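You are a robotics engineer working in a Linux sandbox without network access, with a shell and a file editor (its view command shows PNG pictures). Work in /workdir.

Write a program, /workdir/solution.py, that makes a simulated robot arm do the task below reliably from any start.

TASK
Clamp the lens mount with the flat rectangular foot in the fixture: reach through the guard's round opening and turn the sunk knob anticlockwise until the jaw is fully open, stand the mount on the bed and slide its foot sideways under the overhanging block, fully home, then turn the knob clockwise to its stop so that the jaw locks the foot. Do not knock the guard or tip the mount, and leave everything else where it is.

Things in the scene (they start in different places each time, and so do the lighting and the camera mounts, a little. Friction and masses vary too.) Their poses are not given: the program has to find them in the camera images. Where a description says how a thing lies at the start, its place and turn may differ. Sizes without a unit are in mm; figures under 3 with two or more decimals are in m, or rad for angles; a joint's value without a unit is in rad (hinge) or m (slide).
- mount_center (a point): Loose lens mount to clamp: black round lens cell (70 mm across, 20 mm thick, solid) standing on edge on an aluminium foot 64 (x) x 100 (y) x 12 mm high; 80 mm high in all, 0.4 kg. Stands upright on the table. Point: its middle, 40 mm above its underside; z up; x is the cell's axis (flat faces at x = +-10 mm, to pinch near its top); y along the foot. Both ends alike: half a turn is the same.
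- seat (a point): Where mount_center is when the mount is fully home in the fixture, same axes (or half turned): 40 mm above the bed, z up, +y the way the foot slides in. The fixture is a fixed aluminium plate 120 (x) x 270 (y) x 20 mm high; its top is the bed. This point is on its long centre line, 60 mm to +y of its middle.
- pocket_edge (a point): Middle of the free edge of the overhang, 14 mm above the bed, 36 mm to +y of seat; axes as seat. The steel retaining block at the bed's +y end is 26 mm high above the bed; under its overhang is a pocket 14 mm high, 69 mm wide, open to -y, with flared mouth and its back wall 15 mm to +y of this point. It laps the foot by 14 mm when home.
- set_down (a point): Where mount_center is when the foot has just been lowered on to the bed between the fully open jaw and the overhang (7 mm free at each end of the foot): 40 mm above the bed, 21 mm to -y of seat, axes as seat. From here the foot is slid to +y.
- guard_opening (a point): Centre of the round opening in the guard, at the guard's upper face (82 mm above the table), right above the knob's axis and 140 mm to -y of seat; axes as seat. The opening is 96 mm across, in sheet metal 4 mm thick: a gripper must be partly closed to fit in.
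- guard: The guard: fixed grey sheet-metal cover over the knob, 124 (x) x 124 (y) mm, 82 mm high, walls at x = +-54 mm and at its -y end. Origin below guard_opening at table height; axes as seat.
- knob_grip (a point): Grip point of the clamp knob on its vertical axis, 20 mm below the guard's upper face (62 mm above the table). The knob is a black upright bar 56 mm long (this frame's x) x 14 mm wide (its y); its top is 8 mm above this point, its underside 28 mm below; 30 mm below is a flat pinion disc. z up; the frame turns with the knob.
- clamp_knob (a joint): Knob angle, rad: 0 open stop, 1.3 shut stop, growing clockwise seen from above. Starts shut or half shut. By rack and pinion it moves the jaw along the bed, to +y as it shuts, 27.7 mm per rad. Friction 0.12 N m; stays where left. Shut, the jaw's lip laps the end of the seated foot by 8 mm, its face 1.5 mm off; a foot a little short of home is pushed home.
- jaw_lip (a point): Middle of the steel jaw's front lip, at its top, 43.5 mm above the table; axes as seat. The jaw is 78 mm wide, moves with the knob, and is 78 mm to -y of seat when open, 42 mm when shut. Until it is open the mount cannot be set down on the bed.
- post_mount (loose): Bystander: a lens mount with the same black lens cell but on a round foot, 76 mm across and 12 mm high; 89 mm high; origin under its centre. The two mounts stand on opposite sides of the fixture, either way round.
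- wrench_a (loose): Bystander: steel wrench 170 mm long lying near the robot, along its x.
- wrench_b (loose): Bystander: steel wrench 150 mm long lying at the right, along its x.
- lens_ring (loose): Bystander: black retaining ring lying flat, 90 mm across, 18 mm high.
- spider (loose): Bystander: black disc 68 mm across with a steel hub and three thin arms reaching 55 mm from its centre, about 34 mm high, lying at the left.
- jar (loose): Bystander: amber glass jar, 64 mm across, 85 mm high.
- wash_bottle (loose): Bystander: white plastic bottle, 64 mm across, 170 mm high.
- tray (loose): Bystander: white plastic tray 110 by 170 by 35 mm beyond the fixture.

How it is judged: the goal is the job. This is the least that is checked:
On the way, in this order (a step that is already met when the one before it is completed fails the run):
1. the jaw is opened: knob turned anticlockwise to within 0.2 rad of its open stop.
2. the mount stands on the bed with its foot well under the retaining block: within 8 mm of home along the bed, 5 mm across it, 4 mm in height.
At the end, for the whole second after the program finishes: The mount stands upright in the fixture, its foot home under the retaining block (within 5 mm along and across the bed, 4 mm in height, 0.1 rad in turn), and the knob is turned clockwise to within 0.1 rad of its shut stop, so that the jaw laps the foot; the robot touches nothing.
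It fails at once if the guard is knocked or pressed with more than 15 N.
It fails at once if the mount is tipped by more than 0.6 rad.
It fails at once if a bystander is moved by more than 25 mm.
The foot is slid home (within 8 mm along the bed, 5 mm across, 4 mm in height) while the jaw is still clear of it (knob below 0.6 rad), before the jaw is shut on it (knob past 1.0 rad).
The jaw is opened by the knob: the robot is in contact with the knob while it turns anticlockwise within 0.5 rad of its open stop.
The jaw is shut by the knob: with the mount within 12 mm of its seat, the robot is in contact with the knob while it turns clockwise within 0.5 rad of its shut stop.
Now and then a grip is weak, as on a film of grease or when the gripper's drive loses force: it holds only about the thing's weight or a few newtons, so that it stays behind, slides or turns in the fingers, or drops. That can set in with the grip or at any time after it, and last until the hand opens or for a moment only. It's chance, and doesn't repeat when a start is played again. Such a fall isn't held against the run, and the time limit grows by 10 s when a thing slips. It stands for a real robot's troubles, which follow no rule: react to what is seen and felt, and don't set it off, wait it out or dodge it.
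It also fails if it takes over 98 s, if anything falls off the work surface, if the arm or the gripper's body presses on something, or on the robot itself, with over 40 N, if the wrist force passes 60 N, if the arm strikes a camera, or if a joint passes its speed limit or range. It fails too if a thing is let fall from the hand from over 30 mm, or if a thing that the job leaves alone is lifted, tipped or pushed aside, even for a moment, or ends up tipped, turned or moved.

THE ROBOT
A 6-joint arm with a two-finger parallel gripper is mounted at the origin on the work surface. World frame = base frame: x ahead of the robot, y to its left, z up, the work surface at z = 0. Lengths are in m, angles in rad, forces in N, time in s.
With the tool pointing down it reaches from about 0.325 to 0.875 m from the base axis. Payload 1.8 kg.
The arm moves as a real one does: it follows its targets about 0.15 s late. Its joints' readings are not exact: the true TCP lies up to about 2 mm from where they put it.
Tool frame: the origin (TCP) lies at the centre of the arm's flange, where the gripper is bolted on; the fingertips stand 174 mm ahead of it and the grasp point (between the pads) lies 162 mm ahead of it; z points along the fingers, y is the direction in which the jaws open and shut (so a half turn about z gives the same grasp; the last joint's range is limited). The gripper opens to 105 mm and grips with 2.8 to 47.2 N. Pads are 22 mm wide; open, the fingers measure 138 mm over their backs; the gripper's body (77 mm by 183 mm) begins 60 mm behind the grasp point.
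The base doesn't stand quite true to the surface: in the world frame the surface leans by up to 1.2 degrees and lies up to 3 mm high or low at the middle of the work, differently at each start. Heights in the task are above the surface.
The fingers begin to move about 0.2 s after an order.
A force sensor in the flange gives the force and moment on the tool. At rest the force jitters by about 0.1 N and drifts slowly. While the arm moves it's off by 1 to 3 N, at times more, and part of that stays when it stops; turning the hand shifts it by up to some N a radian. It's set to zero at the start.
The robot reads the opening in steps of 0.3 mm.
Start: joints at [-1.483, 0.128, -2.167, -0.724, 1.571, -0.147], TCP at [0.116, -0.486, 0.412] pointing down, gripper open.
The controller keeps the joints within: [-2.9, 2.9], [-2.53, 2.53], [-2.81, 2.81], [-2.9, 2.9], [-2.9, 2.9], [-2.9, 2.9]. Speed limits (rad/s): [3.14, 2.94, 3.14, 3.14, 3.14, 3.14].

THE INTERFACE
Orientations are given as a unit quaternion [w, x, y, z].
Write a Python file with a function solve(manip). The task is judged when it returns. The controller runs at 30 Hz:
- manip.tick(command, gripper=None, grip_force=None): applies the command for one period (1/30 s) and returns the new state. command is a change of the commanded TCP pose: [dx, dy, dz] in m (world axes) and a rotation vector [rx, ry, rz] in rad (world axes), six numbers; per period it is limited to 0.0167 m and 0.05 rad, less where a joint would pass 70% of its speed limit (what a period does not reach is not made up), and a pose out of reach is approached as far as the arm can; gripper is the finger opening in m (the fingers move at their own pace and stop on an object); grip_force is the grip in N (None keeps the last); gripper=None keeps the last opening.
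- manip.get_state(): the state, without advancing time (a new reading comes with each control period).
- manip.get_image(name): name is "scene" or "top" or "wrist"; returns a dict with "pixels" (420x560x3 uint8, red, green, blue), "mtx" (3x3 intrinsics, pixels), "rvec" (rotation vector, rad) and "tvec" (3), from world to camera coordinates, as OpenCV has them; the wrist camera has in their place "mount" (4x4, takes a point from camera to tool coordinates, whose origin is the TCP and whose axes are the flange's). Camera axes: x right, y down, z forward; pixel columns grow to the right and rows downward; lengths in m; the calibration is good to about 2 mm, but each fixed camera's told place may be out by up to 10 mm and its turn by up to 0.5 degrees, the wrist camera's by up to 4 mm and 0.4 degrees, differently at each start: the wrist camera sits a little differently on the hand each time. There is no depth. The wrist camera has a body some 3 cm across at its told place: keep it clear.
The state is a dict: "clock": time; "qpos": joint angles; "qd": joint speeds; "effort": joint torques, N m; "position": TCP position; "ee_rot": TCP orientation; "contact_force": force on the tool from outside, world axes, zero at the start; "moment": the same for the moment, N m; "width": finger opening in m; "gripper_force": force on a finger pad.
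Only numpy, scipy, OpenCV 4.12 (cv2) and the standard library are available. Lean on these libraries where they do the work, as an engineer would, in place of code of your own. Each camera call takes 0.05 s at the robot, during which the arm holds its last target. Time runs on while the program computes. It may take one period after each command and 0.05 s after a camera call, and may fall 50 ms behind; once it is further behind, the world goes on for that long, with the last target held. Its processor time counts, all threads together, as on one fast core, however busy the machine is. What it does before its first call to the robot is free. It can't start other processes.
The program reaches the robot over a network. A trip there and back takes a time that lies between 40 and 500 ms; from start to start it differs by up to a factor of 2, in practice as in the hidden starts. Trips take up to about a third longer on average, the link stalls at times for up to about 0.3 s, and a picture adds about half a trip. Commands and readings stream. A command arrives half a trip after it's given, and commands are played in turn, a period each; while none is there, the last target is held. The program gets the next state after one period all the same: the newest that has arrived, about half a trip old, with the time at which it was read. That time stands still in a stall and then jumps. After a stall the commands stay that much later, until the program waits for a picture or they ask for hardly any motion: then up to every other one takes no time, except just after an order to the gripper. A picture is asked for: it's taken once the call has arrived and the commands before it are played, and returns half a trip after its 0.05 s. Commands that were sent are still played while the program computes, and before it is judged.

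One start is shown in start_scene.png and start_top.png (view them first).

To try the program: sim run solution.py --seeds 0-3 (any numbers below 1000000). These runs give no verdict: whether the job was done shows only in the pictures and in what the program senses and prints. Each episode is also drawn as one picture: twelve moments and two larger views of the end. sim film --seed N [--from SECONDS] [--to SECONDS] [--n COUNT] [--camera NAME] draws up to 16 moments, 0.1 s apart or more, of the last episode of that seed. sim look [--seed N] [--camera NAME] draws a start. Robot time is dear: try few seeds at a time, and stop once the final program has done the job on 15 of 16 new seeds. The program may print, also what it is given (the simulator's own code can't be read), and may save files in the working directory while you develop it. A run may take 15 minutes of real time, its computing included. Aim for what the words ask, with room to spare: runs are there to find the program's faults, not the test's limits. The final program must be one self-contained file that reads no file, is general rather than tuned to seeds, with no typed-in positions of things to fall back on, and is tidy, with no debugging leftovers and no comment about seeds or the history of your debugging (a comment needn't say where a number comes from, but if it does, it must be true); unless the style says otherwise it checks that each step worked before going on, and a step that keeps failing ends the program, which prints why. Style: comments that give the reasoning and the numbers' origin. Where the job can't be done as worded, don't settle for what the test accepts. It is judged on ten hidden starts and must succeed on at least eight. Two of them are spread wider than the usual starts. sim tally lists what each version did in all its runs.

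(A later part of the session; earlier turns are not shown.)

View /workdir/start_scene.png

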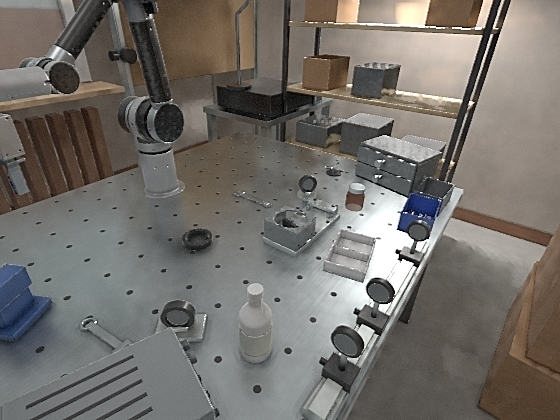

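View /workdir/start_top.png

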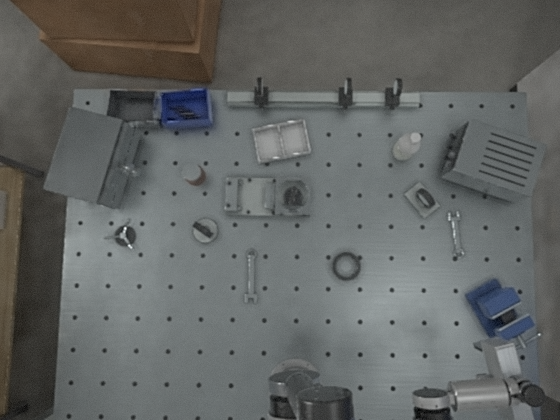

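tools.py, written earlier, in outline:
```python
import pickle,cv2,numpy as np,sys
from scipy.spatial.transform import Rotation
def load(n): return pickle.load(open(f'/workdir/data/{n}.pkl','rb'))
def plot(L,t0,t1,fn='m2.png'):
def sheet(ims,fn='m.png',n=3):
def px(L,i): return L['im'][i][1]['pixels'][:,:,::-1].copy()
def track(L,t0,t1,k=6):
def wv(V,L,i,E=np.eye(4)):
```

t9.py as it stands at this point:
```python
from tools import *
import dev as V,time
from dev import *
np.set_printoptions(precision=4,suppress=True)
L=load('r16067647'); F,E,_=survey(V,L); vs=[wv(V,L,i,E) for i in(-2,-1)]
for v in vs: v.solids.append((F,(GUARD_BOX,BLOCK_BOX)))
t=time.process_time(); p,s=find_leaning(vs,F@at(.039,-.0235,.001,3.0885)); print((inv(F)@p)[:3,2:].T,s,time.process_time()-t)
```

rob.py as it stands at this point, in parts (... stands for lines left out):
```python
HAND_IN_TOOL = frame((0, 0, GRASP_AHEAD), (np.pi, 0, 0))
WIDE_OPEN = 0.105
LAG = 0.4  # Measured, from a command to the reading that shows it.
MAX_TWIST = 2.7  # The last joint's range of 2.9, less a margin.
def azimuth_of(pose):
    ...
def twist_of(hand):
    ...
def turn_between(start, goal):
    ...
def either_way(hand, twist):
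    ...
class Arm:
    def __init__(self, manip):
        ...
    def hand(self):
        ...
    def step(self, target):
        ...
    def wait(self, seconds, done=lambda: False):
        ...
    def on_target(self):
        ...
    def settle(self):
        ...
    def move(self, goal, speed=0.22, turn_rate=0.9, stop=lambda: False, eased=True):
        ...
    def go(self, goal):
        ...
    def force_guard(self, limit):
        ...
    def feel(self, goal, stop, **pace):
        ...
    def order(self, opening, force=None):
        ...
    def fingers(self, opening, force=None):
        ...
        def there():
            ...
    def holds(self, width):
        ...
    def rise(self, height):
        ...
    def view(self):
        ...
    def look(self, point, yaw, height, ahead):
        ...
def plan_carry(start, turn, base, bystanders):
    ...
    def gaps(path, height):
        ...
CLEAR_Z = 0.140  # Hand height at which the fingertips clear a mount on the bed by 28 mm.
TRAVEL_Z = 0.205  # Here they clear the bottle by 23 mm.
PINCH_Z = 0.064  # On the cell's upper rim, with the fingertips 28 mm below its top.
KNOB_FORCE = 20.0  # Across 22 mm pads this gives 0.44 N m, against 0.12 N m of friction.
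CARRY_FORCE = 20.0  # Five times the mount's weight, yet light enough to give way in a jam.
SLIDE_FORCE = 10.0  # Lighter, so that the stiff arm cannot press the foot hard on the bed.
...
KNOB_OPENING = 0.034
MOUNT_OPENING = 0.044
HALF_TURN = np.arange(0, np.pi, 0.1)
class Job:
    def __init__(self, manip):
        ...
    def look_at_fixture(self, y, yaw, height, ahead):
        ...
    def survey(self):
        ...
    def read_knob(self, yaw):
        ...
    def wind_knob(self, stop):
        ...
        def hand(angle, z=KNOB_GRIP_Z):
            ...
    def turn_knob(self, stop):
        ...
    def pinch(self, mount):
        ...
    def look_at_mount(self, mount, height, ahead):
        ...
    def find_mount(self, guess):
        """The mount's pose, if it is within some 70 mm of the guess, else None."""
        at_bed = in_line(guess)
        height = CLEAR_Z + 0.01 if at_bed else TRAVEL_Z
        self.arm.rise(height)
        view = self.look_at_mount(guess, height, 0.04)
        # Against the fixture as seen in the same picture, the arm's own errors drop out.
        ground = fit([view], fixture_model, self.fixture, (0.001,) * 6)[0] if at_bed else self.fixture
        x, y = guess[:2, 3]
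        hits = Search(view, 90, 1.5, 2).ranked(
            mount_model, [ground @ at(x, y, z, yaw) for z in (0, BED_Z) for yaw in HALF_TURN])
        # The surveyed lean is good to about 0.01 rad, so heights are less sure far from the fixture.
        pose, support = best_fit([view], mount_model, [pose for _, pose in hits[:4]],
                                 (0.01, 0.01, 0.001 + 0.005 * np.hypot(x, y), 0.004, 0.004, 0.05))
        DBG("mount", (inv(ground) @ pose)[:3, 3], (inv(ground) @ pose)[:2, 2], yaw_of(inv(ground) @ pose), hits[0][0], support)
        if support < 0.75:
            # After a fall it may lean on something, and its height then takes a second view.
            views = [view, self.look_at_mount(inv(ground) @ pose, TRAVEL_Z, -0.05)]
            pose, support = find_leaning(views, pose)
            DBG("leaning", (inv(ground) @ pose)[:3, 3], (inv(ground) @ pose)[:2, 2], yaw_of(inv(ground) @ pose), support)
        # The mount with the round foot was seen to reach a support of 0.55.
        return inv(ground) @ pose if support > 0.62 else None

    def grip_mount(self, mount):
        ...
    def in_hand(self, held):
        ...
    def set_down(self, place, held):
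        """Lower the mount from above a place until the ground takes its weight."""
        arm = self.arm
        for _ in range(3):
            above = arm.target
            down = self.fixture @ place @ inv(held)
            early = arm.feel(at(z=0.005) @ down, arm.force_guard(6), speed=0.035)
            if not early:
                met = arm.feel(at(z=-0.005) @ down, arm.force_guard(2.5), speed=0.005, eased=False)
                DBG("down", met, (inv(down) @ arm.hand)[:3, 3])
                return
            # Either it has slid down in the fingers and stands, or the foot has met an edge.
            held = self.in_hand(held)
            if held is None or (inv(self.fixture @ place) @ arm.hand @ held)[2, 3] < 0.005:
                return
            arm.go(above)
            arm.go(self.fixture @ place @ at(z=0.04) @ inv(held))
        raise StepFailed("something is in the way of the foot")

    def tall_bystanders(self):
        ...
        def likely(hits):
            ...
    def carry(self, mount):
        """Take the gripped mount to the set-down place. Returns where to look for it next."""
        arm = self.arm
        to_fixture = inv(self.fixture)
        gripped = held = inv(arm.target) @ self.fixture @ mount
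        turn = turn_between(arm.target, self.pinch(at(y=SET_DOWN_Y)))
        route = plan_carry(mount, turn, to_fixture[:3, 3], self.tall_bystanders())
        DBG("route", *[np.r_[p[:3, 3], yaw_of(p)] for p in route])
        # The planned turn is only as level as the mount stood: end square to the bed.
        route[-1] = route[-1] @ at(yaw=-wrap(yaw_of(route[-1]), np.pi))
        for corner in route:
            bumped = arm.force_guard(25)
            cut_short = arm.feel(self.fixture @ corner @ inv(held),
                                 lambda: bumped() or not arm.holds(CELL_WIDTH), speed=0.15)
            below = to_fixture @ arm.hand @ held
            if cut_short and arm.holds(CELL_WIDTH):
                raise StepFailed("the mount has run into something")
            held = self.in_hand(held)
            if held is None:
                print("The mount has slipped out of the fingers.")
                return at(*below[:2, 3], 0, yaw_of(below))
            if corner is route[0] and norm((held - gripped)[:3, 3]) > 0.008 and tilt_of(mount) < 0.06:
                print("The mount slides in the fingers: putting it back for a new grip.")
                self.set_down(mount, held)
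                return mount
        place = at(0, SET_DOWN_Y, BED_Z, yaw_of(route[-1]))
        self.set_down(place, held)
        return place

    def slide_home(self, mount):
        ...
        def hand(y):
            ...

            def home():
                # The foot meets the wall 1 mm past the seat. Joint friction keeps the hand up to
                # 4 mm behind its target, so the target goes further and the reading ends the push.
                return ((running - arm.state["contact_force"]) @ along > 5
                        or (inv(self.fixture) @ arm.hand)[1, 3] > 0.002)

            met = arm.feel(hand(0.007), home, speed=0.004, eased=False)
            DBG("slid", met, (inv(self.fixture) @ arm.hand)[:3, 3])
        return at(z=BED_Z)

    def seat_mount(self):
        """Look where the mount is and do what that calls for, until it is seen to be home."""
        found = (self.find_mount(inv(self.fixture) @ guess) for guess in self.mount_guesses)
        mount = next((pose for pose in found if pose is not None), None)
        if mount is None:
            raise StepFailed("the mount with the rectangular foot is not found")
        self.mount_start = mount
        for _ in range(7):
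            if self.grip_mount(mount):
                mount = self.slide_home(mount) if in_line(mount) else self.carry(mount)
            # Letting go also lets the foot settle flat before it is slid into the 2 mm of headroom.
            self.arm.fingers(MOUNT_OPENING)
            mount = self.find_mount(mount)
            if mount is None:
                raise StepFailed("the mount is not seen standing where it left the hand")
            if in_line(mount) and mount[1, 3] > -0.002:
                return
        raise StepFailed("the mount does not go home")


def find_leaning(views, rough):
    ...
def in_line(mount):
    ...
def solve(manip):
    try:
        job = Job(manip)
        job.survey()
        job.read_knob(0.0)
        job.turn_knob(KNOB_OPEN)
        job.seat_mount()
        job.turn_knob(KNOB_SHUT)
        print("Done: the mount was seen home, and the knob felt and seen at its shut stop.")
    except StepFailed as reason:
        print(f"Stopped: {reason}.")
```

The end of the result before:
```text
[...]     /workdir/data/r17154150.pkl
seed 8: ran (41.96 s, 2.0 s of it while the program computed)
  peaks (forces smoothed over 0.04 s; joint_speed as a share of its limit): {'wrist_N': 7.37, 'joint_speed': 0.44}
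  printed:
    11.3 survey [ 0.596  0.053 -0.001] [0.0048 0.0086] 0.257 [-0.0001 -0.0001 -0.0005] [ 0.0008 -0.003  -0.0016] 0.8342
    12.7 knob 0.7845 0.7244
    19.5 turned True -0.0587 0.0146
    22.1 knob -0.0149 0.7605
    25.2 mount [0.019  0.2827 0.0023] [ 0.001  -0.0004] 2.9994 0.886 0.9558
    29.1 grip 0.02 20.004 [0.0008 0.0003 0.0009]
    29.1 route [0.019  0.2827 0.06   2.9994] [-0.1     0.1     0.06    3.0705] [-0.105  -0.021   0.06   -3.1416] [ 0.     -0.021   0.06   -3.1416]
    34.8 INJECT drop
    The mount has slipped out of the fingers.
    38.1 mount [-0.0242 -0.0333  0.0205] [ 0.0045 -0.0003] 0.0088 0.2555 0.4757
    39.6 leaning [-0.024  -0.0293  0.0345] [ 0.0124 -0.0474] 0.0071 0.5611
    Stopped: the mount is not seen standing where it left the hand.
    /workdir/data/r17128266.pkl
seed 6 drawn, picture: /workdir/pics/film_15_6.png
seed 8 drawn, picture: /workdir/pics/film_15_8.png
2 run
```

```bash
cd /workdir; python3 -c "
from tools import *
A=load('r17154150');B=load('r17128266'); k=[e[1] for e in A['ev'] if e[2][0]=='leaning'][0]
sheet([px(A,k-1),px(A,k),px(B,-2),px(B,-1)],n=2)"
```

View /workdir/m.png

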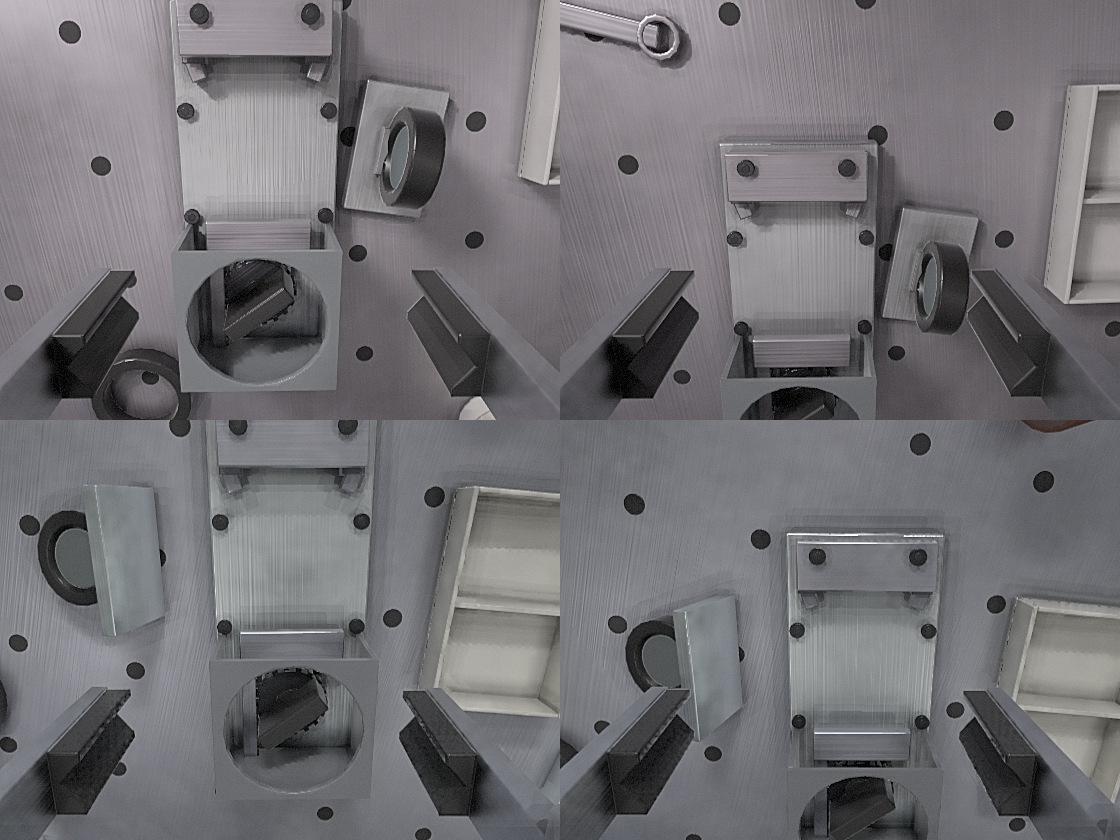

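```bash
cd /workdir; python3 - <<'E'
def rep(s,a,b):
    assert s.count(a)==1,a
    return s.replace(a,b)
s=open('rob.py').read()
s=rep(s,"within some 70 mm","within some 0.1 m")
s=rep(s,"Search(view, 90, 1.5, 2)","Search(view, 40 if at_bed else 140, 1.5, 2)")
s=rep(s,'''        # The mount with the round foot was seen to reach a support of 0.55.
        return inv(ground) @ pose if support > 0.62 else None
''','''        # Brush marks lend support to any outline, but do not run like it: false matches were
        # seen to score up to 0.35.
        score = Search(view, 1, 1.5).score(mount_model, pose)[0]
        DBG("score", score)
        return inv(ground) @ pose if support > 0.6 and score > 0.42 else None
''')
s=rep(s,'''        # The planned turn is only as level as the mount stood: end square to the bed.
''','''        # The turn is a little out if the mount leant when it was gripped: end square to the bed.
''')
s=rep(s,'''until it is seen to be home."""''','''until it is seen home. Returns its pose."""''')
s=rep(s,'''mount[1, 3] > -0.002:
                return
''','''mount[1, 3] > -0.002:
                return mount
''')
s=rep(s,"        job.seat_mount()\n","        across, along = 1000 * job.seat_mount()[:2, 3]\n")
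s=rep(s,'''print("Done: the mount was seen home, and the knob felt and seen at its shut stop.")''','''print(f"Done: the mount was seen {along:+.1f} mm along and {across:+.1f} mm across from its seat; "
              f"the knob met its shut stop and reads {job.knob:.2f} rad.")''')
open('rob.py','w').write(s)
E
cat vis.py rob.py wrapdbg.py > dev.py
cat > build.sh <<'E'
cat vis.py rob.py | grep -v 'DBG(' | sed 's/met = arm.feel/arm.feel/' > solution.py
E
sh build.sh
cat > t9.py <<'E'
from tools import *
import dev as V
from dev import *
np.set_printoptions(precision=4,suppress=True)
for n,g in(('r16067647',at(.039,-.0235,.001,3.0885)),('r17128266',at(-.0242,-.0333,.02,.0088))):
    L=load(n); F,E,_=survey(V,L); vs=[wv(V,L,i,E) for i in(-2,-1)]
    for v in vs: v.solids.append((F,(GUARD_BOX,BLOCK_BOX)))
    p,s=find_leaning(vs,F@g); print(n,s,Search(vs[0],1,1.5).score(mount_model,p)[0])
E
python3 t9.py; cat solution.py | sed -n '1,520p'
```

```text
r16067647 0.7010309278350515 0.5948162729658792
r17128266 0.5165876777251185 0.22559437351884412
"""Clamp the lens mount with the rectangular foot in the fixture.

Things are found by matching wire-frame models to image edges: roughly in the top
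camera, then to about a millimetre in the wrist camera, whose seat on the hand is
calibrated on the way. Every contact (knob stops, bed, pocket wall) is approached
under a force guard, and every step is checked in a picture and repeated if need be.

Lengths are in m, angles in rad, forces in N. Poses are 4x4 matrices. The fixture's
frame has the seat's axes and lies on the table below the seat; the mount's frame lies
in the middle of its underside.
"""
import cv2
import numpy as np
from numpy.lib.stride_tricks import sliding_window_view
from numpy.linalg import inv, norm
from scipy.optimize import least_squares
from scipy.spatial.transform import Rotation

# From the task description.
BED_Z = 0.020
BLOCK_Z = 0.046
GUARD_Z = 0.082
KNOB_Y = -0.140
KNOB_GRIP_Z = 0.062
KNOB_WIDTH = 0.014
KNOB_OPEN, KNOB_SHUT = 0.0, 1.3
JAW_OPEN_Y, JAW_PER_RAD = -0.078, 0.0277
SET_DOWN_Y = -0.021
CELL_WIDTH = 0.020
GRASP_AHEAD = 0.162
REACH = (0.325, 0.875)
PERIOD = 1 / 30

# Measured by turning the knob to its stop: the bar lies along the seat's x at half travel.
BAR_YAW_OPEN = KNOB_SHUT / 2


class StepFailed(Exception):
    """A step did not work and repeating it is unsafe or has not helped."""


# ---------------------------------------------------------------- geometry

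def frame(position=(0, 0, 0), rotvec=(0, 0, 0)):
    pose = np.eye(4)
    pose[:3, :3] = cv2.Rodrigues(np.array(rotvec, float))[0]
    pose[:3, 3] = position
    return pose


def at(x=0.0, y=0.0, z=0.0, yaw=0.0):
    return frame((x, y, z), (0, 0, yaw))


def apply(pose, points):
    return points @ pose[:3, :3].T + pose[:3, 3]


def rotvec_of(pose):
    return Rotation.from_matrix(pose[:3, :3]).as_rotvec()


def yaw_of(pose):
    return np.arctan2(pose[1, 0], pose[0, 0])


def tilt_of(pose):
    return np.arccos(np.clip(pose[2, 2], -1, 1))


def wrap(angle, period=2 * np.pi):
    return (angle + period / 2) % period - period / 2


def hidden(points, eye, boxes):
    """Which points have one of the boxes (low corner, high corner) in their line of sight."""
    blocked = np.zeros(len(points), bool)
    rays = eye - points + 1e-12
    for box in boxes:
        t = (np.array(box)[:, None] - points) / rays
        blocked |= np.maximum(t.min(0).max(1), 0) < np.minimum(t.max(0).min(1), 1)
    return blocked


# ---------------------------------------------------------------- edge models
# A model takes the camera's place in the thing's frame and gives the edge samples seen
# from there, as rows of point (3), direction (3) and a flag "darker on the left".
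# Outlines run anticlockwise seen from above, so their left is their inside.

def outline(corners, dark=False, step=0.005):
    closed = np.vstack([corners, corners[:1]])
    arc = np.r_[0, np.cumsum(norm(np.diff(closed, axis=0), axis=1))]
    count = max(8, round(arc[-1] / step))
    s = (np.arange(count) + 0.5) * arc[-1] / count
    side = np.searchsorted(arc, s) - 1
    along = (closed[side + 1] - closed[side]) / np.diff(arc)[side, None]
    return np.c_[closed[side] + along * (s - arc[side])[:, None], along, np.full(count, dark)]


def rectangle(half_x, y0, y1, z, **options):
    return outline(np.array([(half_x, y0, z), (half_x, y1, z),
                             (-half_x, y1, z), (-half_x, y0, z)]), **options)


RING = np.array([(np.cos(a), np.sin(a), 0) for a in np.linspace(0, 2 * np.pi, 48, endpoint=False)])


def circle(x, y, z, radius, **options):
    return outline(RING * radius + (x, y, z), **options)


# The guard's top face, the block's outline and the bolt heads were measured in wrist
# pictures. Plate, bar and foot are as described, less 0.5 mm for their rounded edges.
FIXTURE_EDGES = np.vstack(
    [rectangle(0.0595, -0.1945, 0.0745, BED_Z, step=0.010),
     rectangle(0.049, 0.036, 0.070, BLOCK_Z, step=0.007),
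     rectangle(0.056, KNOB_Y - 0.0535, KNOB_Y + 0.0535, GUARD_Z, step=0.008),
     circle(0, KNOB_Y, GUARD_Z, 0.048, dark=True)]
    + [circle(side * x, y, z, 0.006, dark=True) for side in (-1, 1)
       for x, y, z in ((0.035, 0.0605, 0.048), (0.052, 0.0, 0.022), (0.052, -0.080, 0.022))])
# Solids that hide edges, 1 mm too low so that they do not hide their own tops.
GUARD_BOX = ((-0.056, KNOB_Y - 0.0535, 0), (0.056, KNOB_Y + 0.0535, GUARD_Z - 0.001))
BLOCK_BOX = ((-0.049, 0.036, 0), (0.049, 0.070, BLOCK_Z - 0.001))
BAR_EDGES = rectangle(0.0275, -0.0065, 0.0065, KNOB_GRIP_Z + 0.008, step=0.003)
# The jaw's top is 24 mm deep (measured); only its front and back tell where it is.
JAW_EDGES = rectangle(0.039, -0.024, 0, 0.0435, step=0.004)
JAW_EDGES = JAW_EDGES[JAW_EDGES[:, 3] != 0]
SQUARE_FOOT = rectangle(0.0315, -0.0495, 0.0495, 0.012)
ROUND_FOOT = circle(0, 0, 0.012, 0.038)


def moved(edges, pose):
    return np.c_[apply(pose, edges[:, :3]), edges[:, 3:6] @ pose[:3, :3].T, edges[:, 6]]


def fixture_model(eye):
    return FIXTURE_EDGES[~hidden(FIXTURE_EDGES[:, :3], eye, (GUARD_BOX, BLOCK_BOX))]


def knob_pose(angle):
    """The knob's frame, at table height, in the fixture's."""
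    return at(y=KNOB_Y, yaw=BAR_YAW_OPEN - angle)


def clamp_model(angle):
    """Knob bar and jaw at a knob angle, for a camera that looks into the opening."""
    bar = moved(BAR_EDGES, knob_pose(angle))
    jaw = moved(JAW_EDGES, at(y=JAW_OPEN_Y + JAW_PER_RAD * angle))
    return lambda eye: np.vstack([bar, jaw[~hidden(jaw[:, :3], eye, [GUARD_BOX])]])


def seen_from(eye, points):
    return ((points - eye)[:, :2] / (eye - points)[:, 2:]).astype(np.float32)


def silhouette(eye, points):
    """The corners of a convex solid's outline, anticlockwise."""
    return points[cv2.convexHull(seen_from(eye, points), returnPoints=False).ravel()]


def lens_mount_model(foot, height):
    """The black cell's silhouette and as much of the foot's outline as it leaves in view."""
    rims = np.vstack([0.035 * np.roll(RING, 1, axis=1) + (x, 0, height - 0.035)
                      for x in (-CELL_WIDTH / 2, CELL_WIDTH / 2)])

    def model(eye):
        corners = silhouette(eye, rims)
        cell, contour = outline(corners, dark=True), seen_from(eye, corners)
        free = [cv2.pointPolygonTest(contour, p, False) < 0 for p in seen_from(eye, foot[:, :3]).tolist()]
        # Low down the cell is lost in its saddle and its own shadow.
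        return np.vstack([cell[cell[:, 2] > 0.025], foot[free]])

    return model


mount_model = lens_mount_model(SQUARE_FOOT, 0.080)
post_mount_model = lens_mount_model(ROUND_FOOT, 0.089)


def bottle_model(eye):
    """Lighter than the table, hence the reversed outline. Shoulder and cap as in the pictures."""
    rings = [RING * radius + (0, 0, z) for radius, z in ((0.032, 0), (0.032, 0.110), (0.014, 0.170))]
    return outline(silhouette(eye, np.vstack(rings))[::-1], dark=True)


# ---------------------------------------------------------------- vision

class View:
    """A picture, the camera's pose, and the solids (frame, boxes) that may hide things in it."""

    def __init__(self, image, camera, solids=()):
        # In log brightness an edge is equally strong in light and in shade; the offset
        # keeps the noise of black parts from counting as edges.
        self.grey = np.log(cv2.cvtColor(image["pixels"], cv2.COLOR_RGB2GRAY) + np.float32(20))
        self.mtx = image["mtx"]
        self.camera = camera
        self.solids = list(solids)

    def pixels(self, points):
        """Project points given in camera coordinates."""
        return (points / points[:, 2:]) @ self.mtx[:2].T

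    def at_height(self, pixel, z):
        """The world point of height z that a pixel shows."""
        eye, ray = self.camera[:3, 3], self.camera[:3, :3] @ inv(self.mtx) @ np.r_[pixel, 1]
        return eye + ray * (z - eye[2]) / ray[2]

    def edges(self, model, pose):
        """The visible samples: points, pixels, image normals (dark to light), dark flags."""
        eye = self.camera[:3, 3]
        samples = model(apply(inv(pose), eye))
        points = samples[:, :3]
        to_camera = inv(self.camera) @ pose
        uv = self.pixels(apply(to_camera, points))
        along = self.pixels(apply(to_camera, points + 1e-4 * samples[:, 3:6])) - uv
        normals = along[:, ::-1] * (-1, 1) / (norm(along, axis=1, keepdims=True) + 1e-12)
        keep = np.all((uv > 3) & (uv < np.array(self.grey.shape[::-1]) - 4), axis=1)
        for place, boxes in self.solids:
            keep &= ~hidden(apply(inv(place) @ pose, points), apply(inv(place), eye), boxes)
        return points[keep], uv[keep], normals[keep], samples[keep, 6] > 0

    def match(self, model, pose, reach):
        """Seek an image edge within `reach` pixels across each sample.

        Returns the points that found one, the edges' pixels, the normals, and the
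        number of samples in view.
        """
        points, uv, normals, dark = self.edges(model, pose)
        if not len(points):
            return points, uv, normals, 0
        across = np.arange(-reach - 1, reach + 1.1, 0.5)
        line = uv[:, None] + across[:, None] * normals[:, None]
        along = (normals[:, ::-1] * (1, -1))[:, None]
        profile = np.mean([cv2.remap(self.grey, (line + k * along).astype(np.float32), None,
                                     cv2.INTER_CUBIC, borderMode=cv2.BORDER_REPLICATE)
                           for k in (-1.5, -0.5, 0.5, 1.5)], axis=0)
        slope = profile[:, 2:] - profile[:, :-2]
        slope = np.where(dark[:, None], slope, abs(slope))
        before, here, after, across = slope[:, :-2], slope[:, 1:-1], slope[:, 2:], across[2:-2]
        # An edge is a peak of at least 4 % a pixel; near ones are preferred.
        merit = here * ((here >= before) & (here > after) & (here > 0.04)) * np.exp(-(across / reach) ** 2)
        rows = np.flatnonzero(merit.max(1) > 0)
        peak = rows, merit[rows].argmax(1)
        vertex = 0.25 * (before - after)[peak] / (before - 2 * here + after)[peak]
        found = uv[rows] + (across[peak[1]] + vertex)[:, None] * normals[rows]
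        return points[rows], found, normals[rows], len(points)


class Search:
    """Scores a model by how well its edges run like the picture's, over many image shifts."""

    BINS = 16

    def __init__(self, view, reach, blur, stride=1):
        self.view, self.reach, self.stride = view, reach, stride
        gy, gx = np.gradient(cv2.GaussianBlur(view.grey, None, blur))
        size = np.hypot(gx, gy) + np.float32(1e-6)
        # Saturating, so that one glint cannot outvote a whole faint outline.
        strength = 127 * size ** 2 / (size ** 2 + np.float32(0.02 ** 2))
        maps = np.zeros((2, self.BINS, *np.add(size.shape, 2 * reach)), np.int8)
        inner = maps[:, :, reach:reach + size.shape[0], reach:reach + size.shape[1]]
        for k in range(self.BINS):
            angle = np.float32(2 * np.pi * k / self.BINS)
            cos = (gx * np.cos(angle) + gy * np.sin(angle)) / size
            inner[0, k] = strength * (2 * cos * cos - 1)
            inner[1, k] = strength * cos * cos * cos
        self.windows = sliding_window_view(maps, (2 * reach + 1,) * 2, (2, 3))[..., ::stride, ::stride]

    def score(self, model, pose):
        """Best score (1 is perfect) over the shifts, and the pose slid level to that shift."""
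        view = self.view
        points, uv, normals, dark = view.edges(model, pose)
        if len(points) < 20:
            return -1.0, pose
        u, v = np.rint(uv).astype(int).T
        bins = np.rint(np.arctan2(normals[:, 1], normals[:, 0]) * self.BINS / (2 * np.pi)).astype(int)
        total = self.windows[dark.astype(int), bins, v, u].sum(0, dtype=np.int32)
        shift = np.array(np.unravel_index(total.argmax(), total.shape))[::-1] * self.stride - self.reach
        middle = apply(pose, points.mean(0))
        pixel = view.pixels(apply(inv(view.camera), middle[None]))[0] + shift
        return total.max() / (127 * len(points)), frame(view.at_height(pixel, middle[2]) - middle) @ pose

    def ranked(self, model, poses):
        return sorted((self.score(model, pose) for pose in poses), key=lambda hit: -hit[0])


def fit(views, model, pose, spread, camera_spread=None, apparent=None):
    """Refine a pose on the edges of several views.

    `spread` is how far the pose is expected to be out (3 shifts, 3 turns, own axes). With
    `camera_spread`, an error of the camera's pose shared by all views is fitted as well; the
    edges are then first sought at the `apparent` poses, where each view alone puts the thing.
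    Returns the pose, that error, and the share of the samples within a pixel of an edge.
    """
    sigma = np.array(spread if camera_spread is None else (*spread, *camera_spread))

    def unpack(x):
        x = x * sigma
        return pose @ frame(x[:3], x[3:6]), frame(x[6:9], x[9:]) if len(x) > 6 else np.eye(4)

    def misses(x):
        thing, error = unpack(x)
        return np.concatenate([
            ((view.pixels(apply(inv(view.camera @ error) @ thing, points)) - found) * normals).sum(1)
            for view, (points, found, normals, _) in zip(views, matches)])

    x = np.zeros(len(sigma))
    apparent = apparent or [pose] * len(views)
    for reach in (8, 5, 3, 2, 2):
        matches = [view.match(model, seen, reach) for view, seen in zip(views, apparent)]
        # Soft clipping of the misses, so that shadows and brush marks pull little.
        scale = reach / 4
        x = least_squares(lambda x: np.r_[scale * np.arcsinh(misses(x) / scale), x], x,
                          method="lm", ftol=1e-4).x
        thing, error = unpack(x)
        apparent = [view.camera @ inv(view.camera @ error) @ thing for view in views]
    support = np.sum(abs(misses(x)) < 1) / max(20, sum(match[3] for match in matches))
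    return thing, error, support


def best_fit(views, model, guesses, spread):
    """The best supported of the fits from several guesses: pose and support."""
    pose, _, support = max((fit(views, model, guess, spread) for guess in guesses), key=lambda f: f[2])
    return pose, support


def stereo_search(views, model, poses):
    """Shift each pose to where the views' lines of sight to its matches meet. Best first."""
    wide, close = ([Search(view, reach, 1.5, 2) for view in views] for reach in (90, 4))
    eyes = [view.camera[:3, 3] for view in views]
    hits = []
    for pose in poses:
        # Each matrix gives a point's offset from one line of sight.
        rays = [search.score(model, pose)[1][:3, 3] - eye for search, eye in zip(wide, eyes)]
        offsets = [np.eye(3) - np.outer(ray, ray) / (ray @ ray) for ray in rays]
        place = np.linalg.solve(sum(offsets), sum(offset @ eye for offset, eye in zip(offsets, eyes)))
        if abs(place[2] - pose[2, 3]) < 0.08:
            pose = frame(place - pose[:3, 3]) @ pose
            hits.append((sum(search.score(model, pose)[0] for search in close), pose))
    return [pose for _, pose in sorted(hits, key=lambda hit: -hit[0])]


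def fixed_view(image):
    return View(image, inv(frame(image["tvec"], image["rvec"])))


def scan(view, model, yaws):
    """Distinct matches (score, pose) within the arm's reach in the top view, best first."""
    # At some 3 mm a pixel, shifts of 36 pixels cover a 0.2 m tile, within which a
    # thing's look hardly changes.
    tiles = [(x, y) for x in np.arange(0.3, 0.8, 0.2) for y in np.arange(-0.5, 0.6, 0.2)]
    hits = Search(view, 36, 0.9, 2).ranked(model, [at(x, y, 0, yaw) for x, y in tiles for yaw in yaws])
    close = Search(view, 3, 0.6)
    found = []
    for _, pose in hits:
        in_reach = REACH[0] - 0.03 < norm(pose[:2, 3]) < REACH[1]
        if in_reach and all(norm((pose - other)[:2, 3]) > 0.04 for _, other in found):
            found.append(close.ranked(model, [pose @ at(yaw=a) for a in np.arange(-0.15, 0.16, 0.025)])[0])
            if len(found) == 6:
                break
    return sorted(found, key=lambda hit: -hit[0])


def find_jar(image):
    """A list of the jar's place, empty if unseen: it is the only amber thing within reach."""
    view = fixed_view(image)
    red, green, _ = cv2.split(cv2.GaussianBlur(image["pixels"] + np.float32(10), None, 2))
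    spots = np.mgrid[0.25:0.85:0.004, -0.6:0.6:0.004, 0.03:0.031].reshape(3, -1).T
    spots = spots[norm(spots, axis=1) < REACH[1] + 0.05]
    u, v = np.rint(view.pixels(apply(inv(view.camera), spots))).astype(int).T
    redness = (red / green)[v, u]
    if redness.max() < 1.05 * np.median(redness):
        return []
    # What shows under the lid is the wall facing the camera; the axis lies behind it.
    wall = spots[redness.argmax()]
    away = (wall - view.camera[:3, 3]) * (1, 1, 0)
    return [wall + 0.030 * away / norm(away)]


# ---------------------------------------------------------------- the arm
# The "hand" frame lies at the grasp point with z up, y the way the jaws move and x
# towards the wrist camera.

HAND_IN_TOOL = frame((0, 0, GRASP_AHEAD), (np.pi, 0, 0))
WIDE_OPEN = 0.105
LAG = 0.4  # Measured, from a command to the reading that shows it.
MAX_TWIST = 2.7  # The last joint's range of 2.9, less a margin.


def azimuth_of(pose):
    """The first joint's angle; the start pose shows the wrist 73 mm to the side of the arm."""
    return np.arctan2(pose[1, 3], pose[0, 3]) - np.arcsin(0.073 / norm(pose[:2, 3]))


def twist_of(hand):
    """How far the last joint is wound up."""
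    return wrap(yaw_of(hand) - azimuth_of(hand))


def turn_between(start, goal):
    """The turn about z between two hand poses that keeps the last joint in its range."""
    return twist_of(goal) + azimuth_of(goal) - twist_of(start) - azimuth_of(start)


def either_way(hand, twist):
    """Of a grasp and its half turn, the feasible one that is nearer to a wished twist."""
    options = [h for h in (hand, hand @ at(yaw=np.pi)) if abs(twist_of(h)) < MAX_TWIST]
    return min(options, key=lambda h: abs(twist_of(h) - twist))


class Arm:
    def __init__(self, manip):
        self.manip = manip
        self.state = manip.get_state()
        self.target = self.hand
        self.camera = inv(HAND_IN_TOOL) @ manip.get_image("wrist")["mount"]

    @property
    def hand(self):
        turn = Rotation.from_quat(self.state["ee_rot"], scalar_first=True).as_rotvec()
        return frame(self.state["position"], turn) @ HAND_IN_TOOL

    def step(self, target):
        old, new = self.target @ inv(HAND_IN_TOOL), target @ inv(HAND_IN_TOOL)
        self.state = self.manip.tick(np.r_[(new - old)[:3, 3], rotvec_of(new @ inv(old))])
        self.target = target

    def wait(self, seconds, done=lambda: False):
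        """Hold still, by the robot's clock so that a stalled link does not cut the wait short."""
        end = self.state["clock"] + seconds
        while self.state["clock"] < end and not done():
            self.step(self.target)

    def on_target(self):
        miss = inv(self.hand) @ self.target
        return norm(miss[:3, 3]) < 0.005 and norm(rotvec_of(miss)) < 0.02

    def settle(self):
        self.wait(LAG)
        self.wait(1.0, lambda: self.on_target() and abs(self.state["qd"]).max() < 0.015)

    def move(self, goal, speed=0.22, turn_rate=0.9, stop=lambda: False, eased=True):
        """Go straight at a mean speed. Returns whether `stop` cut the move short.

        Eased moves peak at pi/2 times the mean, which the defaults keep within a period's limits.
        """
        start = self.target
        shift = (goal - start)[:3, 3]
        turn = turn_between(start, goal)
        lean = rotvec_of(goal @ inv(at(yaw=turn) @ start))
        seconds = max(norm(shift) / speed, (abs(turn) + norm(lean)) / turn_rate)
        # Short moves are slowed to about 1.5 m/s^2.
        count = int(max(seconds, np.sqrt(3.3 * norm(shift))) / PERIOD) + 1
        share = np.arange(1, count + 1) / count
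        for u in (1 - np.cos(np.pi * share)) / 2 if eased else share:
            pose = frame(rotvec=u * lean) @ at(yaw=u * turn) @ start
            pose[:3, 3] = start[:3, 3] + u * shift
            self.step(pose)
            if stop():
                return True
        return False

    def go(self, goal):
        """A move in free space that ends at rest. Returns whether the goal was reached.

        Joint friction leaves 1 to 3 mm, which small corrections only make worse. More than
        that is motion the controller has cut off, and is made up.
        """
        for _ in range(2):
            self.move(goal)
            self.settle()
            if self.on_target():
                return True
            self.target = self.hand
        return False

    def force_guard(self, limit):
        """A test for a change of force from now on: the sensor's zero wanders as the arm moves."""
        zero = self.state["contact_force"]
        return lambda: norm(self.state["contact_force"] - zero) > limit

    def feel(self, goal, stop, **pace):
        """Move until `stop`, listening on while the arm catches up. Returns whether it was met."""
        if not self.move(goal, stop=stop, **pace):
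            self.wait(LAG + 0.2, stop)
        return stop()

    def order(self, opening, force=None):
        self.state = self.manip.tick(np.zeros(6), gripper=opening, grip_force=force)

    def fingers(self, opening, force=None):
        """Order an opening and wait until the fingers are there or have stopped on something."""
        self.order(opening, force)

        def there():
            return abs(self.state["width"] - opening) < 0.002

        start = self.state["width"]
        self.wait(1.2, lambda: there() or abs(self.state["width"] - start) > 0.001)
        last = np.inf
        while not there() and abs(self.state["width"] - last) > 0.0005:
            last = self.state["width"]
            self.wait(0.2, there)

    def holds(self, width):
        return abs(self.state["width"] - width) < 0.004

    def rise(self, height):
        """Go straight up to a height, unless already there."""
        self.move(at(z=max(0, height - self.target[2, 3])) @ self.target, speed=0.11)

    def view(self):
        image = self.manip.get_image("wrist")
        self.state = self.manip.get_state()
        half = self.state["width"] / 2
        fingers = [((-0.016, side * (half - 0.002), -0.015), (0.016, side * (half + 0.022), 0.1))
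                   for side in (-1, 1)]
        body = ((-0.039, -0.092, 0.06), (0.039, 0.092, 0.1))
        return View(image, self.hand @ self.camera, [(self.hand, (*fingers, body))])
```

```bash
cd /workdir; grep -c "DBG\|seed" solution.py; python3 -c "import solution"; sim run solution.py --seeds 100-107
```

```text
0
seed 100: ran (62.86 s, 1.68 s of it while the program computed)
  peaks (forces smoothed over 0.04 s; joint_speed as a share of its limit): {'wrist_N': 20.95, 'joint_speed': 0.44}
  printed:
    Done: the mount was seen +1.2 mm along and -1.9 mm across from its seat; the knob met its shut stop and reads 1.28 rad.
seed 101: ran (70.38 s, 1.85 s of it while the program computed)
  peaks (forces smoothed over 0.04 s; joint_speed as a share of its limit): {'wrist_N': 23.77, 'joint_speed': 0.43}
  printed:
    The mount has slipped out of the fingers.
    Done: the mount was seen +1.3 mm along and -0.5 mm across from its seat; the knob met its shut stop and reads 1.29 rad.
seed 102: ran (70.8 s, 1.87 s of it while the program computed)
  peaks (forces smoothed over 0.04 s; joint_speed as a share of its limit): {'wrist_N': 15.29, 'joint_speed': 0.44}
  printed:
    The mount has slipped out of the fingers.
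    Done: the mount was seen +1.0 mm along and -0.2 mm across from its seat; the knob met its shut stop and reads 1.30 rad.
seed 103: ran (65.45 s, 1.68 s of it while the program computed)
  peaks (forces smoothed over 0.04 s; joint_speed as a share of its limit): {'wrist_N': 31.08, 'joint_speed': 0.49}
  printed:
    Done: the mount was seen +0.7 mm along and -0.7 mm across from its seat; the knob met its shut stop and reads 1.27 rad.
seed 104: ran (64.5 s, 1.63 s of it while the program computed)
  peaks (forces smoothed over 0.04 s; joint_speed as a share of its limit): {'wrist_N': 21.23, 'joint_speed': 0.48}
  printed:
    Done: the mount was seen +0.6 mm along and +0.0 mm across from its seat; the knob met its shut stop and reads 1.29 rad.
seed 105: ran (61.79 s, 1.81 s of it while the program computed)
  peaks (forces smoothed over 0.04 s; joint_speed as a share of its limit): {'wrist_N': 12.39, 'joint_speed': 0.44}
  printed:
    Done: the mount was seen +1.2 mm along and -0.5 mm across from its seat; the knob met its shut stop and reads 1.30 rad.
seed 106: ran (62.88 s, 1.64 s of it while the program computed)
  peaks (forces smoothed over 0.04 s; joint_speed as a share of its limit): {'wrist_N': 14.08, 'joint_speed': 0.51}
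  printed:
    Done: the mount was seen +0.5 mm along and -1.6 mm across from its seat; the knob met its shut stop and reads 1.28 rad.
seed 107: ran (63.95 s, 1.84 s of it while the program computed)
  peaks (forces smoothed over 0.04 s; joint_speed as a share of its limit): {'wrist_N': 20.82, 'joint_speed': 0.5}
  printed:
    Done: the mount was seen +0.8 mm along and -1.0 mm across from its seat; the knob met its shut stop and reads 1.30 rad.
seed 100 drawn, picture: /workdir/pics/film_23_100.png
seed 101 drawn, picture: /workdir/pics/film_23_101.png
seed 102 drawn, picture: /workdir/pics/film_23_102.png
seed 103 drawn, picture: /workdir/pics/film_23_103.png
seed 104 drawn, picture: /workdir/pics/film_23_104.png
seed 105 drawn, picture: /workdir/pics/film_23_105.png
seed 106 drawn, picture: /workdir/pics/film_23_106.png
seed 107 drawn, picture: /workdir/pics/film_23_107.png
8 run
```

```bash
cd /workdir; sim run solution.py --seeds 108-115 | grep -v drawn; sim tally | tail -8; python3 -c "
from tools import *; import glob
sheet([cv2.resize(cv2.imread(glob.glob(f'pics/film_*_{s}.png')[0])[675:,:600],(480,360)) for s in range(100,116)],n=4)"
```

View /workdir/m.png

```text
seed 108: ran (63.13 s, 1.63 s of it while the program computed)
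  peaks (forces smoothed over 0.04 s; joint_speed as a share of its limit): {'wrist_N': 16.59, 'joint_speed': 0.51}
  printed:
    Done: the mount was seen +0.6 mm along and +0.1 mm across from its seat; the knob met its shut stop and reads 1.28 rad.
seed 109: ran (65.83 s, 1.64 s of it while the program computed)
  peaks (forces smoothed over 0.04 s; joint_speed as a share of its limit): {'wrist_N': 14.61, 'joint_speed': 0.43}
  printed:
    Done: the mount was seen +1.1 mm along and -0.0 mm across from its seat; the knob met its shut stop and reads 1.29 rad.
seed 110: ran (62.48 s, 1.66 s of it while the program computed)
  peaks (forces smoothed over 0.04 s; joint_speed as a share of its limit): {'wrist_N': 12.8, 'joint_speed': 0.44}
  printed:
    Done: the mount was seen +1.1 mm along and -0.9 mm across from its seat; the knob met its shut stop and reads 1.29 rad.
seed 111: ran (64.89 s, 1.59 s of it while the program computed)
  peaks (forces smoothed over 0.04 s; joint_speed as a share of its limit): {'wrist_N': 15.88, 'joint_speed': 0.5}
  printed:
    Done: the mount was seen +1.0 mm along and -0.9 mm across from its seat; the knob met its shut stop and reads 1.30 rad.
seed 112: ran (64.46 s, 1.62 s of it while the program computed)
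  peaks (forces smoothed over 0.04 s; joint_speed as a share of its limit): {'wrist_N': 22.84, 'joint_speed': 0.44}
  printed:
    Done: the mount was seen +1.5 mm along and -1.7 mm across from its seat; the knob met its shut stop and reads 1.30 rad.
seed 113: ran (66.46 s, 1.59 s of it while the program computed)
  peaks (forces smoothed over 0.04 s; joint_speed as a share of its limit): {'wrist_N': 19.07, 'joint_speed': 0.44}
  printed:
    Done: the mount was seen +1.3 mm along and -1.0 mm across from its seat; the knob met its shut stop and reads 1.29 rad.
seed 114: ran (64.24 s, 1.62 s of it while the program computed)
  peaks (forces smoothed over 0.04 s; joint_speed as a share of its limit): {'wrist_N': 12.8, 'joint_speed': 0.44}
  printed:
    Done: the mount was seen +1.4 mm along and -0.7 mm across from its seat; the knob met its shut stop and reads 1.28 rad.
seed 115: ran (74.09 s, 1.84 s of it while the program computed)
  peaks (forces smoothed over 0.04 s; joint_speed as a share of its limit): {'wrist_N': 15.27, 'joint_speed': 0.45}
  printed:
    The mount has slipped out of the fingers.
    Done: the mount was seen +1.1 mm along and +0.4 mm across from its seat; the knob met its shut stop and reads 1.29 rad.
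8 run
version 3, dev.py: 2 runs, on seeds 0,2; peak wrist force 25 N, highest fall 0 mm, largest shift of a thing to be left alone 0 mm
version 4, dev.py: 2 runs, on seeds 0,5; peak wrist force 15 N, highest fall 1 mm, largest shift of a thing to be left alone 0 mm
version 5, dev.py: 4 runs, on seeds 12,25,29-30; peak wrist force 22 N, highest fall 0 mm, largest shift of a thing to be left alone 0 mm
version 6, injA.py: 1 runs, on seeds 3; peak wrist force 27 N, highest fall 0 mm, largest shift of a thing to be left alone 0 mm
version 7, injB.py: 1 runs, on seeds 7; peak wrist force 18 N, highest fall 42 mm, largest shift of a thing to be left alone 0 mm
version 8, injC.py: 1 runs, on seeds 6; peak wrist force 13 N, highest fall 16 mm, largest shift of a thing to be left alone 0 mm
version 9, injC.py: 2 runs, on seeds 6,8; peak wrist force 16 N, highest fall 31 mm, largest shift of a thing to be left alone 0 mm
version 10, solution.py as it stands: 16 runs, on seeds 100-115; peak wrist force 31 N, highest fall 0 mm, largest shift of a thing to be left alone 0 mm
```

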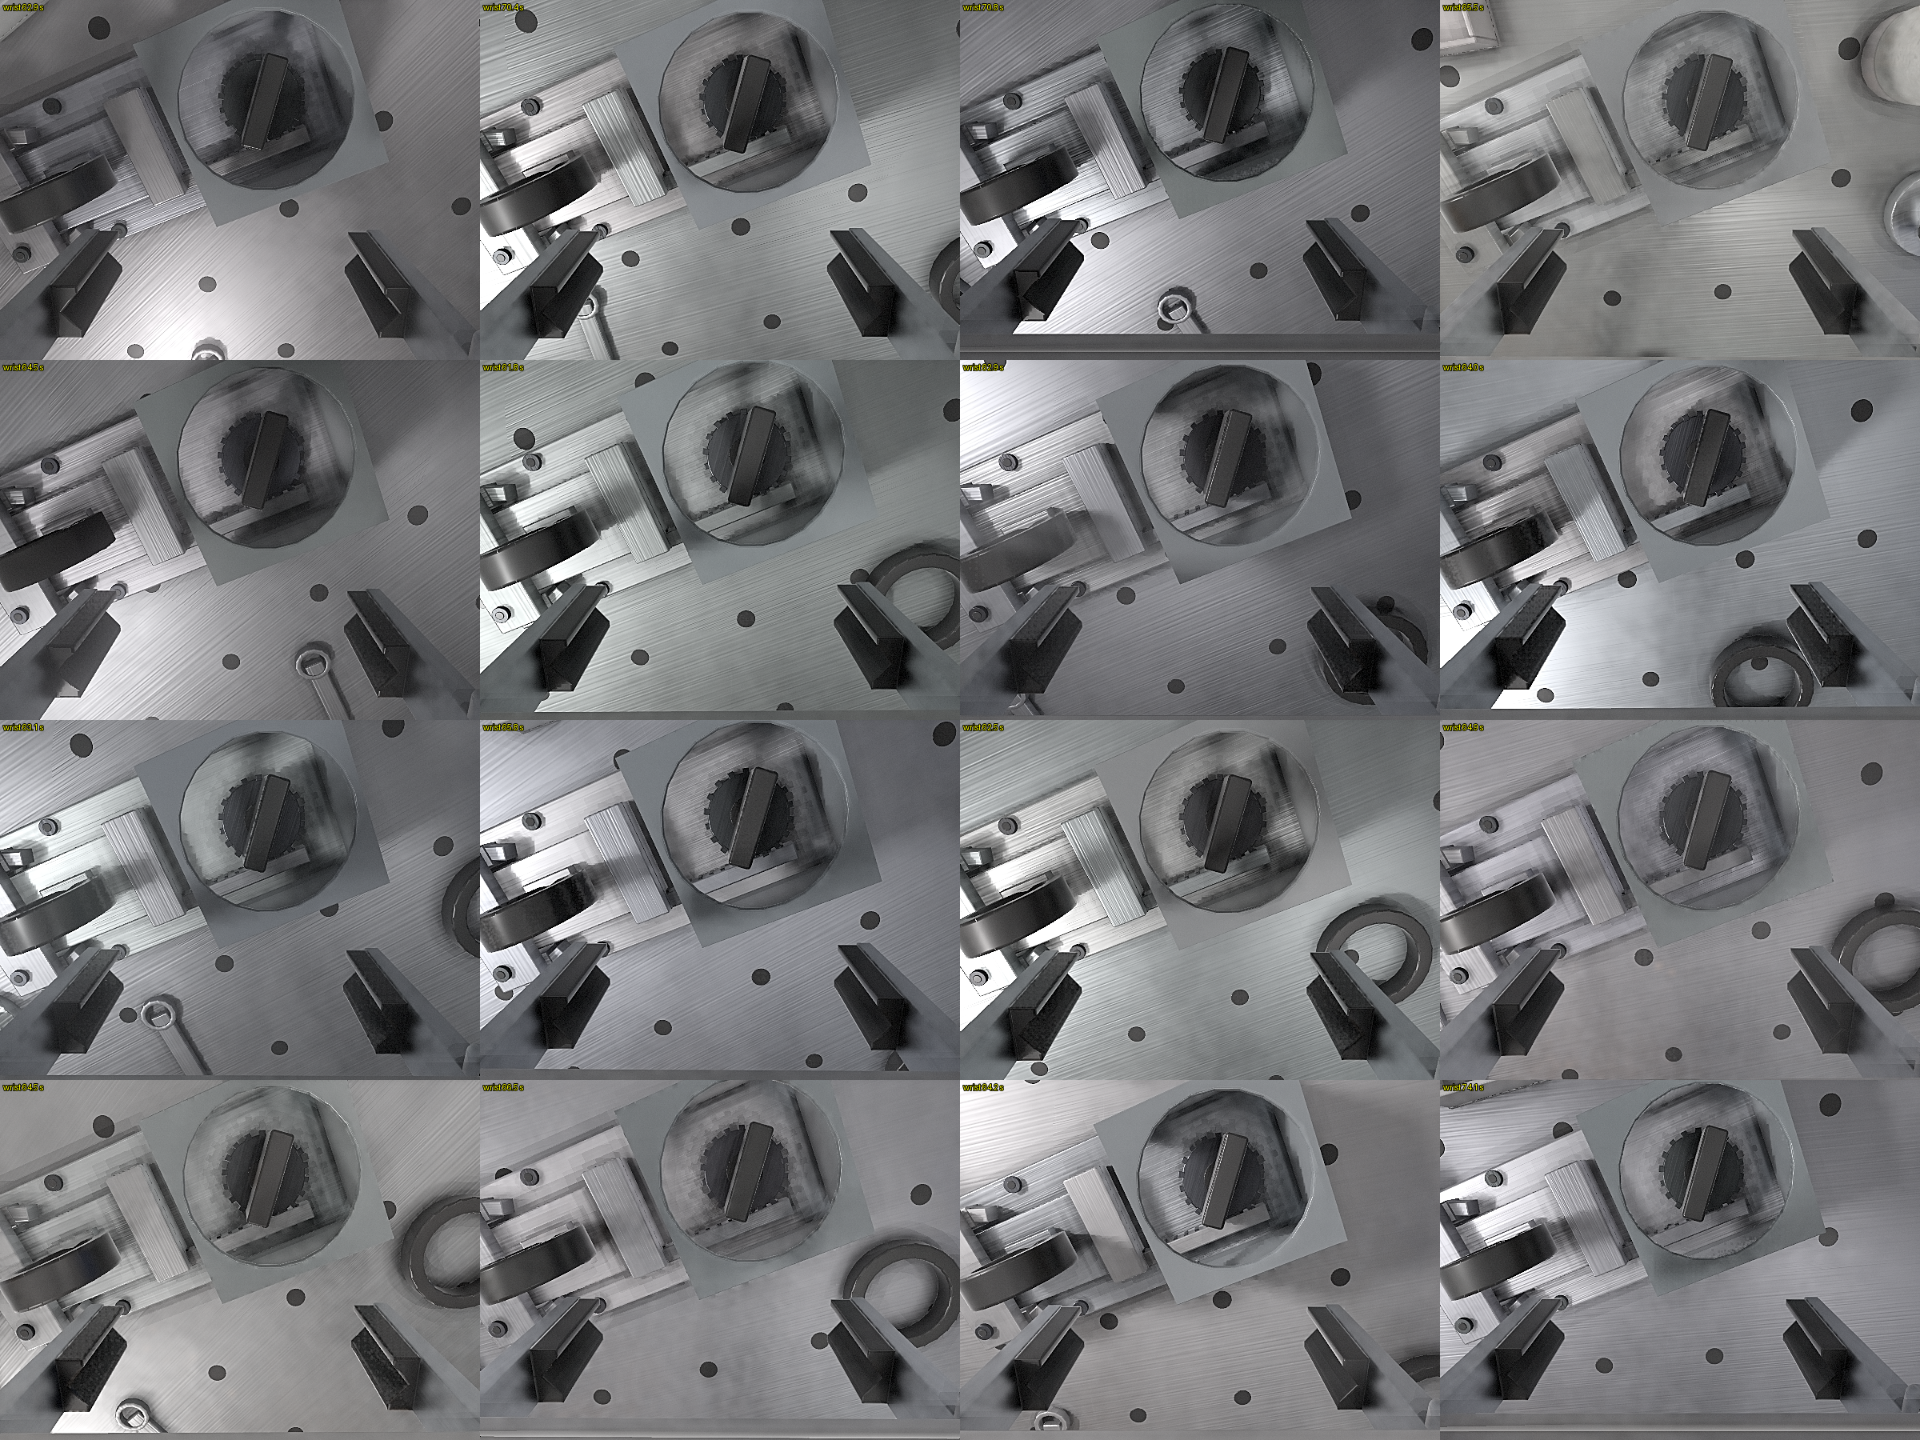

